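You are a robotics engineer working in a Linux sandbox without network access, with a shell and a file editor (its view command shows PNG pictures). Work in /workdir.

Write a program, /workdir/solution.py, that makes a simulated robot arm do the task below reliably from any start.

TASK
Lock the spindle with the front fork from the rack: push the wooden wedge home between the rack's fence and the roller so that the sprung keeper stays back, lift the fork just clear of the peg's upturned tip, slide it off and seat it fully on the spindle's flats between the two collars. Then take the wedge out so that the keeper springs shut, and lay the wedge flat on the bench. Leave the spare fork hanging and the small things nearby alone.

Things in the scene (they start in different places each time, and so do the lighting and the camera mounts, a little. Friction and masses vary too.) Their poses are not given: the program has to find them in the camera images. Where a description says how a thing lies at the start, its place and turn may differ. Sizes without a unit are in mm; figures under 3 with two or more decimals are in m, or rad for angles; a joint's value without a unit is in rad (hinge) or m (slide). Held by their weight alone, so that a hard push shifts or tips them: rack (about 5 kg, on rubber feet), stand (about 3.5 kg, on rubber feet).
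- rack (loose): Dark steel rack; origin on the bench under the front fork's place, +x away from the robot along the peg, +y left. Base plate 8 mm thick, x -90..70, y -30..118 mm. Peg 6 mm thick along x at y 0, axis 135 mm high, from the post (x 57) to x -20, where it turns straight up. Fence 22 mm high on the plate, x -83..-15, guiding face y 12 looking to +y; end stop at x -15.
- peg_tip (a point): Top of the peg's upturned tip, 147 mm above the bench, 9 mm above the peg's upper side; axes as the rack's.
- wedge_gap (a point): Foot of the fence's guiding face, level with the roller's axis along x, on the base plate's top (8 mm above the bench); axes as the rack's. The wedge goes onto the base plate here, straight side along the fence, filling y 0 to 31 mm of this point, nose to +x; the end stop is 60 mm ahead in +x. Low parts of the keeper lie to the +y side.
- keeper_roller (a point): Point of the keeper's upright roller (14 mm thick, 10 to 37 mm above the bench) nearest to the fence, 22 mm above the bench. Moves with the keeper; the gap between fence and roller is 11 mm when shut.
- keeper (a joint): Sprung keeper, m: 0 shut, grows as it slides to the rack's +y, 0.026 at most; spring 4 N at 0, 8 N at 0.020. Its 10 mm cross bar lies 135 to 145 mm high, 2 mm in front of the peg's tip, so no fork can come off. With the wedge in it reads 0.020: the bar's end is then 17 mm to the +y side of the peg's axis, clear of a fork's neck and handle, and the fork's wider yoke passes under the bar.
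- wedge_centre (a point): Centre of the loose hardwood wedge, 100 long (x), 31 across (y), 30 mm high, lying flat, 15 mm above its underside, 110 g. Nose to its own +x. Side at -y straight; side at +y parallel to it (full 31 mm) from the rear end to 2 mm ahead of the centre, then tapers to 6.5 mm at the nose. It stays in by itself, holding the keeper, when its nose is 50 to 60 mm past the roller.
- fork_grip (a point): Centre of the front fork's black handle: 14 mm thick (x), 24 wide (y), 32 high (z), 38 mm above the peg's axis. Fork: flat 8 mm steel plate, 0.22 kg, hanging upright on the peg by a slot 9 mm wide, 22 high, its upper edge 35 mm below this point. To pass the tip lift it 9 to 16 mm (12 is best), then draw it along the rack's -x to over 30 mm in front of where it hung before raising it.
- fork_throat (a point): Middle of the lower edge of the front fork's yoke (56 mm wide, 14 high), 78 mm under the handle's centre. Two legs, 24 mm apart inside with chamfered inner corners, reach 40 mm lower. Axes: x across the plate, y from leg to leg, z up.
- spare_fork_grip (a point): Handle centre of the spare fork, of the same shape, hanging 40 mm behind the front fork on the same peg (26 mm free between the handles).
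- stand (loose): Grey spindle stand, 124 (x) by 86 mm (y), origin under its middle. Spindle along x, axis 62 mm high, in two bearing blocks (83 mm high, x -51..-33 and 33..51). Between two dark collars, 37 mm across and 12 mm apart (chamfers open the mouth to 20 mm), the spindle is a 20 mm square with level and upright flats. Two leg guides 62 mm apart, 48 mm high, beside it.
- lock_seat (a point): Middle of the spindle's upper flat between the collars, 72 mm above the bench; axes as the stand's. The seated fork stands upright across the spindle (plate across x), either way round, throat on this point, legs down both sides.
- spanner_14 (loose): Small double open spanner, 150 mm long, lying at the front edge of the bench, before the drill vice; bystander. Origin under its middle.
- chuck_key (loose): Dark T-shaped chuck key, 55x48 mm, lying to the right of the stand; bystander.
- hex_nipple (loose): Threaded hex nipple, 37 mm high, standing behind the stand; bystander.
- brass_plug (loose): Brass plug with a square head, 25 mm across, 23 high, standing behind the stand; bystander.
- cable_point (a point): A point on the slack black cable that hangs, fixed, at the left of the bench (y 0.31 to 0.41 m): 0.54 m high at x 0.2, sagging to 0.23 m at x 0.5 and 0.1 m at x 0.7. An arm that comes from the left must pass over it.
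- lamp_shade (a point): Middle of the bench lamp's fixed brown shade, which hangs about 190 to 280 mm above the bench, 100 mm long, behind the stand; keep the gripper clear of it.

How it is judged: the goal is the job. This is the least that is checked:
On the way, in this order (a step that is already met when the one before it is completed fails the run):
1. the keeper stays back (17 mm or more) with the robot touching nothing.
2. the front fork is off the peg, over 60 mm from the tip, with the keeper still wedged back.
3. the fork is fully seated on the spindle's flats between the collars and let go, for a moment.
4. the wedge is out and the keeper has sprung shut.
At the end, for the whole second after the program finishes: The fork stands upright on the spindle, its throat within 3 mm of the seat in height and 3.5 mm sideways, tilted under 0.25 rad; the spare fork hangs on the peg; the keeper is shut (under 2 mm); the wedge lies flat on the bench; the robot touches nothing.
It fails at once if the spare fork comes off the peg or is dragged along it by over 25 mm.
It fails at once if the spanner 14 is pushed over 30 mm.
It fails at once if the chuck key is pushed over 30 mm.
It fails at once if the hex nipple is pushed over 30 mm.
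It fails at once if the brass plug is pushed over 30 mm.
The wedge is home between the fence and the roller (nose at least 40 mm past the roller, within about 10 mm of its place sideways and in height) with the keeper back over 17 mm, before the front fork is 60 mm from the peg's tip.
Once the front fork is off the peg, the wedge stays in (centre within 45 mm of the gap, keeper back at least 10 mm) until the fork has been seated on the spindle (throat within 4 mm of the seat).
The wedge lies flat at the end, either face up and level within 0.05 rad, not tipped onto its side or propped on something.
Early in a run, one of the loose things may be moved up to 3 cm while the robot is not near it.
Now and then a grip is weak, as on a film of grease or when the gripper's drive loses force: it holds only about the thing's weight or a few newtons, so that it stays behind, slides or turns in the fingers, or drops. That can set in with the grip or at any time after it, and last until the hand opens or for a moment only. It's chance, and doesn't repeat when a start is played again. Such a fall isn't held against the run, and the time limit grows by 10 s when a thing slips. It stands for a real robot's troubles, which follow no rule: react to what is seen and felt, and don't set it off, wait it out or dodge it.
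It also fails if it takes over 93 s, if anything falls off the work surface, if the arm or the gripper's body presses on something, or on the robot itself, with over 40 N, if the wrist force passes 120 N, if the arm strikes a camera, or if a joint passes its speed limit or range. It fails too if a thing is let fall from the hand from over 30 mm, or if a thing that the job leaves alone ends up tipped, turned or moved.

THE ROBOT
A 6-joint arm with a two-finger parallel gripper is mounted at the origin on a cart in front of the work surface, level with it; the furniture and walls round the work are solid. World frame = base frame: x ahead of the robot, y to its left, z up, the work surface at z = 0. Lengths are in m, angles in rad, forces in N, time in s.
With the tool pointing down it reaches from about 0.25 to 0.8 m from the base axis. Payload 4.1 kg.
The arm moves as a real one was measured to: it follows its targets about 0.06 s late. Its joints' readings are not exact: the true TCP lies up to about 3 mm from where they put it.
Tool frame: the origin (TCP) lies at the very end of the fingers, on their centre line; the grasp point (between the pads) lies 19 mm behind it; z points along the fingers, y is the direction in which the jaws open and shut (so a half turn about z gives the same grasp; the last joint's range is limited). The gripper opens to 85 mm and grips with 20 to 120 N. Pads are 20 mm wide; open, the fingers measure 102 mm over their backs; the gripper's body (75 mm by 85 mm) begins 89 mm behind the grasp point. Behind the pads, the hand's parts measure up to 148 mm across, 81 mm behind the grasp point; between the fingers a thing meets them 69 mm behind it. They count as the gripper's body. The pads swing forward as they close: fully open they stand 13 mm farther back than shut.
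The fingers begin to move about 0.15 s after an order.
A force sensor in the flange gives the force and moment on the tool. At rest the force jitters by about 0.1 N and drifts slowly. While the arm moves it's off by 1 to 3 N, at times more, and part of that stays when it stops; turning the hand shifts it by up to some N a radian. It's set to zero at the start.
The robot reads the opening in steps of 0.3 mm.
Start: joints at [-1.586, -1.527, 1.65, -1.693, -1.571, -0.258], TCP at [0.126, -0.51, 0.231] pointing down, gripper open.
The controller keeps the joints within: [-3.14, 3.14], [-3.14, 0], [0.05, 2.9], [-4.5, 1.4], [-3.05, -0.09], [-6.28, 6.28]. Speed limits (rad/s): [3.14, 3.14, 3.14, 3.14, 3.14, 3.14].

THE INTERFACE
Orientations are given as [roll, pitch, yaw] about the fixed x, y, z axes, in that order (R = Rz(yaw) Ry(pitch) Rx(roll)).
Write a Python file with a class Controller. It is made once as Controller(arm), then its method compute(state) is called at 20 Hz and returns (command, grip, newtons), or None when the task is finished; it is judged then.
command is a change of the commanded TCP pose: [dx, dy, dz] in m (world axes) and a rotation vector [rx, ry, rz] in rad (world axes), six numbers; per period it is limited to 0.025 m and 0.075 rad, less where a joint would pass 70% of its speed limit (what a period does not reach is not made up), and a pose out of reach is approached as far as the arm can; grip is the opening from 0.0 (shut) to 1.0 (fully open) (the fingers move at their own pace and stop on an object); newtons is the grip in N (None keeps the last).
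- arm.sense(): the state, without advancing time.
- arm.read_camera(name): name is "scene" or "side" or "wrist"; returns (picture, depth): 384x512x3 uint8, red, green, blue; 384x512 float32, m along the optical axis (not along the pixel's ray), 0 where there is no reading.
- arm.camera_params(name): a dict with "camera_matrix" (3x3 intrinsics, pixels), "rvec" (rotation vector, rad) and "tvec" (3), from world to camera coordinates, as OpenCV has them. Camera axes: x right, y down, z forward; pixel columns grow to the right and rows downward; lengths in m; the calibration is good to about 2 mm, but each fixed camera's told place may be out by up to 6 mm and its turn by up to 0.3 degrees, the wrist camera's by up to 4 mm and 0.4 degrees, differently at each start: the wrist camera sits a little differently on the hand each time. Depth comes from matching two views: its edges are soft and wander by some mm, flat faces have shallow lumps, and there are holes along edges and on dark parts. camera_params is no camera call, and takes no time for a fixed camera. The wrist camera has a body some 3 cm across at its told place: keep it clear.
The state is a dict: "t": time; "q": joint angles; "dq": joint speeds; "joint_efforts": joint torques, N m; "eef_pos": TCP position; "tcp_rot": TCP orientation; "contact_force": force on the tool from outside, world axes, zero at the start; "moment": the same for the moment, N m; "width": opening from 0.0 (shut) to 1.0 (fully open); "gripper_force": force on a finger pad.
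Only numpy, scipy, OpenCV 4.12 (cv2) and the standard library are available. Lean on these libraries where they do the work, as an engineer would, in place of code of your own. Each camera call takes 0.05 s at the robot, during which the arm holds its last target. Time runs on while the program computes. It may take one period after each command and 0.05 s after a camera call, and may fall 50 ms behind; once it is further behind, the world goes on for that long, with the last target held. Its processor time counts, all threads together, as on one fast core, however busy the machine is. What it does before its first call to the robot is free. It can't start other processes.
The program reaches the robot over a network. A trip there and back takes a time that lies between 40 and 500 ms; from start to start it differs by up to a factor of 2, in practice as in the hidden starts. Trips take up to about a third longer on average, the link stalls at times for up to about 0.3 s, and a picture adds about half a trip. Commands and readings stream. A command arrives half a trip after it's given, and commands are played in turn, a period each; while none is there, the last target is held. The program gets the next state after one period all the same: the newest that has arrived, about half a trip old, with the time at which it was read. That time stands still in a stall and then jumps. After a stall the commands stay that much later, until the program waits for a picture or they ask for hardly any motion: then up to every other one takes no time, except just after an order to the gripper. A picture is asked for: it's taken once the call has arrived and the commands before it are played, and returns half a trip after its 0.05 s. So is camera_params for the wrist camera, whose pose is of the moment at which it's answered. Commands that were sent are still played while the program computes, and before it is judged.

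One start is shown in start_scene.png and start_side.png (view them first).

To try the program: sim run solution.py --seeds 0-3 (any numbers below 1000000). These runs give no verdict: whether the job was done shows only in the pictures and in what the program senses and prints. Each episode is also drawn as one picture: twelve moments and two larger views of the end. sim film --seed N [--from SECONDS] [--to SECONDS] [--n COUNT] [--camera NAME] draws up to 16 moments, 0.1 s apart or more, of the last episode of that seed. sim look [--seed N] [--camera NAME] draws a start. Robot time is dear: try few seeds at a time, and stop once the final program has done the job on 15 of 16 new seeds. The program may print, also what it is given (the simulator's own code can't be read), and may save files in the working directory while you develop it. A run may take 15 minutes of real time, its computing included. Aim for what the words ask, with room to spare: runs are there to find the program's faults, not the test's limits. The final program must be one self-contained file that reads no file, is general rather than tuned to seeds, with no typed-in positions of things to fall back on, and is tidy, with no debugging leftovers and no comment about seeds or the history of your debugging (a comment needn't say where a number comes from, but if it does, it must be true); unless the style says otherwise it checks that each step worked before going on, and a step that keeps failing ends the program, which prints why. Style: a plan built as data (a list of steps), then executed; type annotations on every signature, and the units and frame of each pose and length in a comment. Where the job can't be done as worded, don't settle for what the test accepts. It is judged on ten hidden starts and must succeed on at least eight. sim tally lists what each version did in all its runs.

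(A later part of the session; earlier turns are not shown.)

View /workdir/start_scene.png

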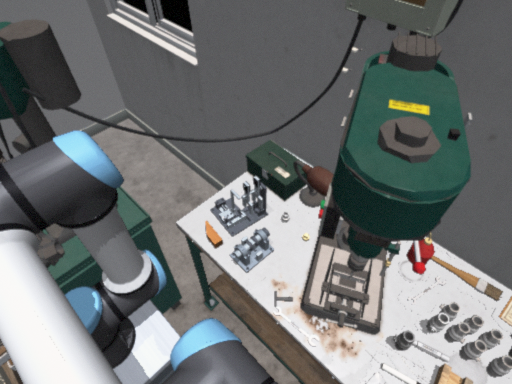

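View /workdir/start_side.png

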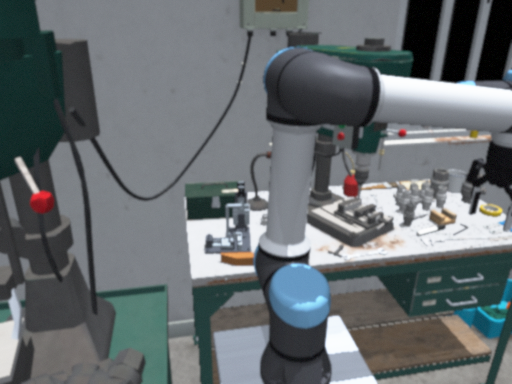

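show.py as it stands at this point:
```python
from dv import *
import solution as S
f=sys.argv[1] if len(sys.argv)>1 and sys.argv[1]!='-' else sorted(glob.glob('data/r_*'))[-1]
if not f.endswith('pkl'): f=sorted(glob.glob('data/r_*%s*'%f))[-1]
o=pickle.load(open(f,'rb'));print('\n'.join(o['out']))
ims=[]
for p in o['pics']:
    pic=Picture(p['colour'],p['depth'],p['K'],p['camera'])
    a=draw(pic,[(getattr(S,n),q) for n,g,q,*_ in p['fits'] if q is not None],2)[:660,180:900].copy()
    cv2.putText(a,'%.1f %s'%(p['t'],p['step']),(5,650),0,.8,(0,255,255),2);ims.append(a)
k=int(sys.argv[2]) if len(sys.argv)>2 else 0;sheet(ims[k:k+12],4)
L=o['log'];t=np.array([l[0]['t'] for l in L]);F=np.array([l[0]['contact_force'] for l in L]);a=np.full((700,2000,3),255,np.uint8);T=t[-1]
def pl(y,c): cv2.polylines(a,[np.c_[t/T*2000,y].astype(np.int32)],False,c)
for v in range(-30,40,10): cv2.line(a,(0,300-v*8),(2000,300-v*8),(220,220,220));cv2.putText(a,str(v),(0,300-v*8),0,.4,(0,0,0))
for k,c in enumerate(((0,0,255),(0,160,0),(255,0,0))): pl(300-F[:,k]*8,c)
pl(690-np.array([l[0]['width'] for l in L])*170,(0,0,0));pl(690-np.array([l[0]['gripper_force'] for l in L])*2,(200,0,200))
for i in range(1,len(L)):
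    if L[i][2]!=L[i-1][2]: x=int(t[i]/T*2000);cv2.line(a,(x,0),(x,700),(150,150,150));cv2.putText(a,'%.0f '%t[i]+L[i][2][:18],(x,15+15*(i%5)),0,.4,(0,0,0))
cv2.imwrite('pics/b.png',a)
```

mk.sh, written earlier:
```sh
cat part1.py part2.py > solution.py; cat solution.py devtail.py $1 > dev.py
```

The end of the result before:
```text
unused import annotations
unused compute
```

```bash
cd /workdir && sh mk.sh inj.py
echo '("take the wedge out",0.55,0.6,34)' > inject.txt; sim run dev.py --seeds 22
echo '("slide the fork off",0.1,0.3,26)' > inject.txt; sim run dev.py --seeds 23
echo '("slide the fork off",1.45,0.35,30)' > inject.txt; sim run dev.py --seeds 24; sh mk.sh
```

```text
seed 22: ran (49.29 s, 2.57 s of it while the program computed)
  peaks (forces smoothed over 0.04 s; joint_speed as a share of its limit): {'wrist_N': 13.32, 'joint_speed': 0.5}
  printed:
    35.3 s: 'take the wedge out' failed: it has slipped out of the fingers
    47.6 s: done: the spindle is locked, the keeper is shut and the wedge is on the bench
    /workdir/data/r_224124_3045.pkl
seed 22 drawn, picture: /workdir/pics/film_37_22.png
1 run
seed 23: ran (75.18 s, 4.75 s of it while the program computed)
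  peaks (forces smoothed over 0.04 s; joint_speed as a share of its limit): {'wrist_N': 66.91, 'joint_speed': 0.55}
  printed:
    23.4 s: 'bring the fork to the stand' failed: it has slipped out of the fingers
    48.2 s: 'lay the wedge down' failed: the way is blocked (42 N)
    55.9 s: 'check the wedge is out' failed: the rack cannot be made out
    63.5 s: 'check the wedge is out' failed: the wedge does not lie flat on the bench
    73.5 s: done: the spindle is locked, the keeper is shut and the wedge is on the bench
    /workdir/data/r_224249_3064.pkl
seed 23 drawn, picture: /workdir/pics/film_38_23.png
1 run
seed 24: ran (32.5 s, 3.27 s of it while the program computed)
  peaks (forces smoothed over 0.04 s; joint_speed as a share of its limit): {'wrist_N': 15.3, 'joint_speed': 0.4}
  printed:
    23.1 s: 'bring the fork to the stand' failed: it has slipped out of the fingers
    26.1 s: 'turn the fallen fork' failed: the hand cannot get at the fork
    27.6 s: 'turn the fallen fork' failed: the hand cannot get at the fork
    29.1 s: 'turn the fallen fork' failed: the hand cannot get at the fork
    30.6 s: 'turn the fallen fork' failed: the hand cannot get at the fork
    30.6 s: giving up: 'turn the fallen fork' has failed 4 times
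    /workdir/data/r_224307_3083.pkl
seed 24 drawn, picture: /workdir/pics/film_39_24.png
1 run
```

View /workdir/pics/film_38_23.png

```bash
cd /workdir && python3 show.py 3064 5 | sed -n '30,200p'
```

View /workdir/pics/a.png

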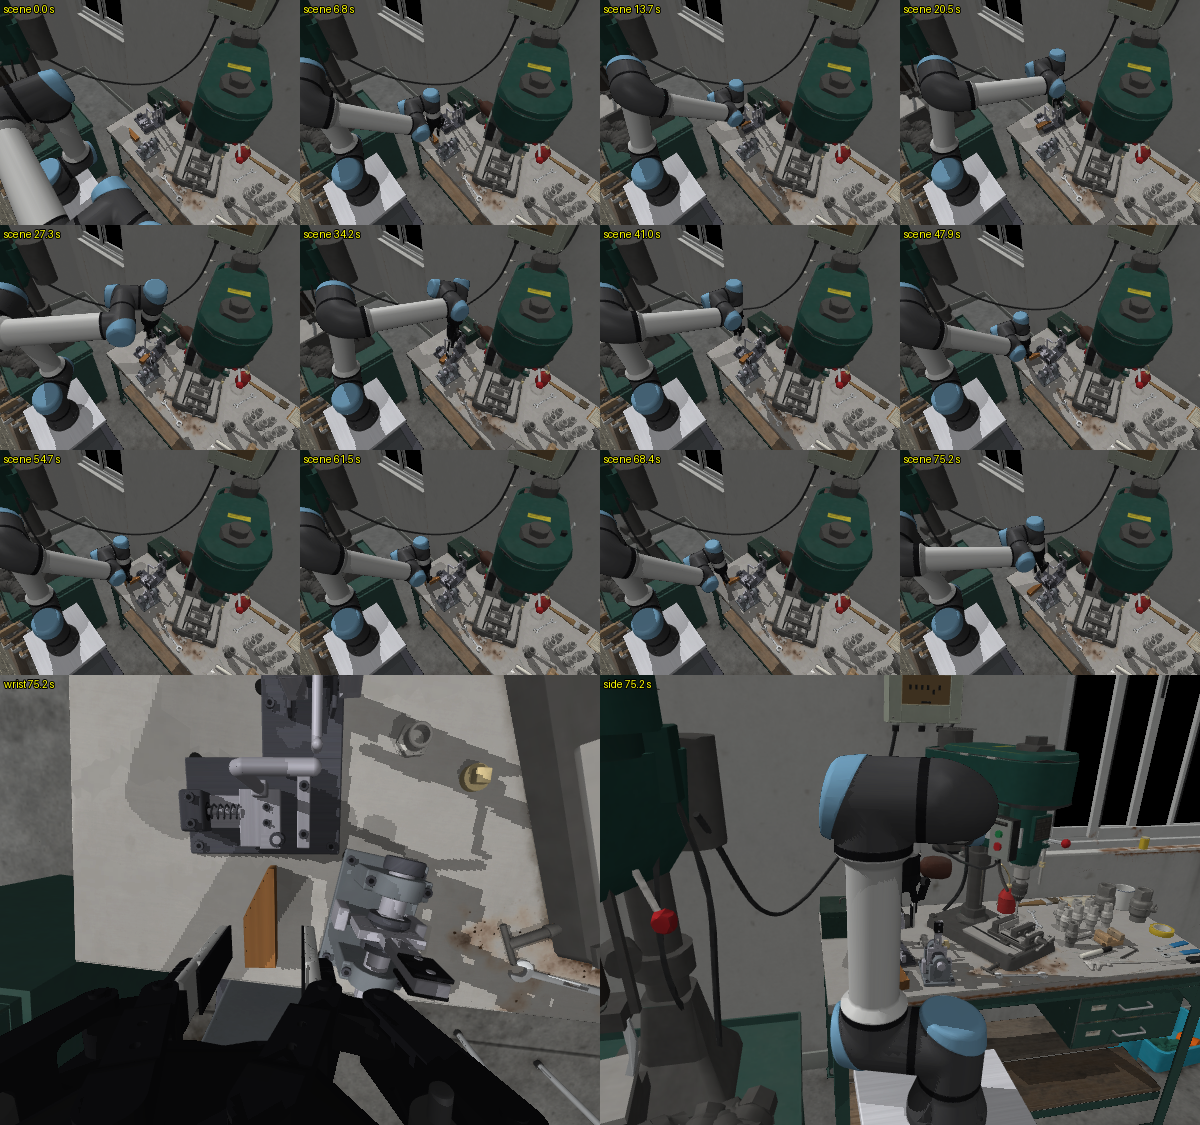

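```text
     STAND [-0.3  -0.18 -0.24  0.    0.   -0.03] d 0.35 n 52 e 0.80
     WEDGE [ 0.41 -0.54  0.25  0.    0.69 -0.  ] d 0.86 n 77 e 0.95
14.8 check the keeper is back
  look t=16.2 dev [ 0.    0.01 -0.  ] F [-3.37  3.62 -0.22] w 41.1 scale 0.9950 z -0.8
     RACK [ 0.32 -0.54  1.12  0.    0.   -0.06] d 0.31 n 143 e 0.94
     STAND [ 0.9   0.95  0.07  0.    0.   -0.02] d 0.40 n 110 e 0.95
     keeper 20.7
16.2 find the fork
  look t=16.9 dev [-0. -0. -0.] F [-3.56  3.8  -0.64] w 41.1 scale 0.9950 z -0.8
     RACK [ 0.1  -0.18  0.1   0.    0.   -0.03] d 0.28 n 141 e 0.93
     STAND [-0.02 -0.02 -0.1   0.    0.   -0.05] d 0.39 n 107 e 0.94
     FORK [ 0.87  0.37 -0.84  0.06  0.03 -1.54] d 0.35 n 114 e 0.88
16.9 grasp the fork
19.4 lift the fork
  look t=20.4 dev [-0.1  -0.    0.19] F [-4.06  3.41 -2.61] w 22.3 scale 0.9950 z -0.8
     FORK [-0.18  0.17 -0.58 -0.    0.27 -0.  ] d 0.69 n 139 e 0.87
20.4 slide the fork off
22.7 bring the fork to the stand
23.4 s: 'bring the fork to the stand' failed: it has slipped out of the fingers
24.0 find the fork
  look t=24.9 dev [-0.01  0.02 -0.02] F [-3.59  3.46  0.38] w 41.1 scale 0.9950 z -0.8
     RACK None
     STAND [-0.59 -1.97  0.24  0.    0.   -1.23] d 0.38 n 94 e 0.89
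     FORK None
  look t=26.3 dev [-0.   -0.01 -0.  ] F [-4.87  2.69 -0.08] w 41.1 scale 0.9950 z -0.8
     RACK None
     STAND [ 0.29  0.51 -0.05  0.    0.   -0.69] d 0.28 n 107 e 0.91
26.3 turn the fallen fork
26.3 pick up the fallen fork
31.6 bring the fork to the stand
  look t=33.0 dev [-0.02 -0.03  0.13] F [-3.81  3.13 -2.02] w 21.3 scale 0.9950 z -0.8
     RACK None
     STAND [-0.42 -0.53  0.28  0.    0.    0.49] d 0.38 n 98 e 0.83
     FORK None
     FORK [ 0.06  0.03 -1.76  1.38 -2.27 12.13] d 0.57 n 171 e 0.81
33.0 seat the fork
36.8 check the fork is seated
  look t=38.4 dev [-0.04  0.07 -0.06] F [-3.39  3.61  0.13] w 41.1 scale 0.9950 z -0.8
     RACK None
     STAND [-0.1   0.02 -0.29  0.    0.    0.24] d 0.30 n 94 e 0.90
     FORK [ 1.6   0.77 -0.21  0.1   0.9   2.84] d 0.37 n 112 e 0.90
38.4 grasp the wedge again
  look t=40.3 dev [-0.  0. -0.] F [-3.19  2.76 -0.49] w 41.1 scale 0.9950 z -0.8
     RACK None
     STAND [ 0.04 -0.21 -0.38  0.    0.   -1.05] d 0.40 n 75 e 0.77
     WEDGE [-2.51 -1.4  -0.31  0.    0.   -5.75] d 0.72 n 62 e 0.84
     WEDGE None
     WEDGE None
     WEDGE None
     WEDGE [-0.01 -0.03 -0.13 -0.06  0.56 -0.12] d 0.69 n 63 e 0.85
43.6 take the wedge out
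  look t=45.9 dev [ 0.04  0.77 -0.16] F [-3.66 -2.28 -1.14] w 28.4 scale 0.9957 z -1.1
     RACK None
     STAND [-0.34 -0.3  -0.1   0.    0.    1.08] d 0.45 n 59 e 0.72
     WEDGE [-0.31 -0.64 -0.4  -0.   -0.81 -0.  ] d 0.83 n 66 e 0.81
45.9 lay the wedge down
48.2 s: 'lay the wedge down' failed: the way is blocked (42 N)
48.6 grasp the wedge again
  look t=49.6 dev [ 0.    0.   -0.02] F [-3.32  2.99 -0.28] w 41.1 scale 0.9957 z -1.1
     RACK None
     STAND [ 0.63  0.2   0.3   0.    0.   -0.36] d 0.48 n 80 e 0.84
     WEDGE [-4.04  3.46 -1.72  0.    0.    0.16] d 0.56 n 89 e 1.00
     WEDGE None
     WEDGE None
     WEDGE [-0.59 -3.34  4.29 -0.01 -5.95 -6.18] d 0.77 n 87 e 1.00
     WEDGE [ 0.24  0.05  1.4  -0.02 -5.95  0.09] d 0.77 n 87 e 1.00
52.2 take the wedge out
  look t=52.6 dev [ 0.14 -0.14 -0.23] F [-6.68  4.13  8.01] w 28.7 scale 0.9958 z -1.2
     RACK None
     STAND [-0.7  -0.34 -0.04  0.    0.    0.02] d 0.34 n 45 e 0.73
     WEDGE [-0.23  0.15 -0.43  0.   -0.25 -0.  ] d 0.83 n 74 e 0.90
52.6 lay the wedge down
54.5 check the wedge is out
  look t=55.9 dev [0.02 0.02 0.06] F [-3.45  3.73  0.08] w 41.1 scale 0.9958 z -1.2
     RACK None
55.9 s: 'check the wedge is out' failed: the rack cannot be made out
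55.9 grasp the wedge again
  look t=57.4 dev [-0.01  0.    0.02] F [-3.12  3.75  0.3 ] w 41.1 scale 0.9958 z -1.2
     RACK None
     STAND [ 0.03 -0.06  0.05  0.    0.   -0.17] d 0.52 n 80 e 0.87
     WEDGE [-11.82   5.61  -1.94   0.     0.     6.47] d 0.46 n 88 e 0.99
     WEDGE None
     WEDGE [14.02 -3.52 -1.94  0.    0.   -8.48] d 0.45 n 88 e 0.99
     WEDGE [ 0.74  0.08  4.19 -0.1  -6.73 -0.1 ] d 0.76 n 87 e 1.00
     WEDGE [ 0.31 -0.02  1.85 -0.14 -6.69 -0.02] d 0.76 n 87 e 1.00
59.9 take the wedge out
  look t=60.3 dev [ 0.13 -0.06 -0.22] F [-7.57  3.62  7.96] w 28.7 scale 0.9957 z -1.2
     RACK None
     STAND [-0.59 -0.07 -0.04  0.    0.    0.25] d 0.33 n 45 e 0.71
     WEDGE [-0.22  0.02 -0.59 -0.   -0.22 -0.  ] d 0.84 n 75 e 0.93
60.3 lay the wedge down
62.1 check the wedge is out
  look t=63.5 dev [-0.    0.    0.02] F [-3.61  2.98  0.23] w 41.1 scale 0.9957 z -1.2
     RACK [ -9.61 -37.86  -0.39   0.     0.    15.41] d 0.49 n 144 e 0.93
     STAND [ 0.04  0.11 -0.24  0.    0.   -0.21] d 0.36 n 77 e 0.86
     WEDGE [-10.47   5.9   -0.13   0.     0.     6.71] d 0.45 n 85 e 0.99
     WEDGE [ 2.55  1.79 -1.03  0.    0.    6.96] d 0.45 n 43 e 0.51
     WEDGE [15.29 -3.58 -0.25  0.    0.   -8.09] d 0.43 n 85 e 0.99
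     WEDGE [ 1.1   0.25  3.84 -0.04 -4.65  0.15] d 0.76 n 69 e 0.82
     WEDGE [-0.65  0.03  0.4  -0.04 -4.66 -0.01] d 0.76 n 70 e 0.83
     keeper 0.0
63.5 s: 'check the wedge is out' failed: the wedge does not lie flat on the bench
63.5 grasp the wedge again
  look t=65.3 dev [-0.01  0.    0.01] F [-3.93  2.87  0.48] w 41.1 scale 0.9957 z -1.2
     RACK [-0.03  0.21  0.2   0.    0.    0.07] d 0.30 n 115 e 0.98
     STAND [ 0.03 -0.16  0.38  0.    0.    0.39] d 0.52 n 75 e 0.86
     WEDGE [-12.01   5.69  -1.67   0.     0.     6.32] d 0.51 n 89 e 1.00
     WEDGE None
     WEDGE [13.82 -3.39 -1.66  0.    0.   -8.62] d 0.48 n 89 e 1.00
     WEDGE [-0.61 -0.06  0.26 -0.09 -6.48 -0.35] d 0.80 n 87 e 1.00
     WEDGE [ 0.28 -0.01  1.58 -0.1  -6.31  0.02] d 0.79 n 87 e 1.00
67.8 take the wedge out
  look t=69.5 dev [-0.12  0.    0.08] F [-3.67  3.76 -0.69] w 28.7 scale 0.9957 z -1.1
     RACK None
     STAND [-0.34 -0.41 -0.29  0.    0.    0.72] d 0.31 n 58 e 0.84
     WEDGE [-0.31  0.11 -0.67  0.   -0.52 -0.  ] d 0.83 n 73 e 0.90
69.5 lay the wedge down
72.0 check the wedge is out
  look t=73.5 dev [-0.   -0.    0.02] F [-5.17  2.72 -0.53] w 41.1 scale 0.9957 z -1.1
     RACK [-0.2  -0.45  0.08  0.    0.   -0.05] d 0.38 n 135 e 0.92
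     STAND [ 0.2   1.22  0.22  0.    0.   -0.82] d 0.32 n 75 e 0.87
     WEDGE [ 0.07 -0.18 -0.37  0.    0.   -7.92] d 0.77 n 86 e 1.00
     WEDGE [ 3.75  1.11 -0.37  0.    0.   -7.53] d 0.63 n 43 e 0.51
     WEDGE [-12.3    3.06  -0.37   0.     0.     7.41] d 0.62 n 43 e 0.51
     WEDGE [ 0.17  0.22 -0.64 -0.04 -1.21 -0.02] d 0.75 n 86 e 1.00
     WEDGE [ 0.01  0.02  0.22 -0.02 -1.19 -0.07] d 0.76 n 86 e 1.00
     keeper 0.4
73.5 s: done: the spindle is locked, the keeper is shut and the wedge is on the bench
```

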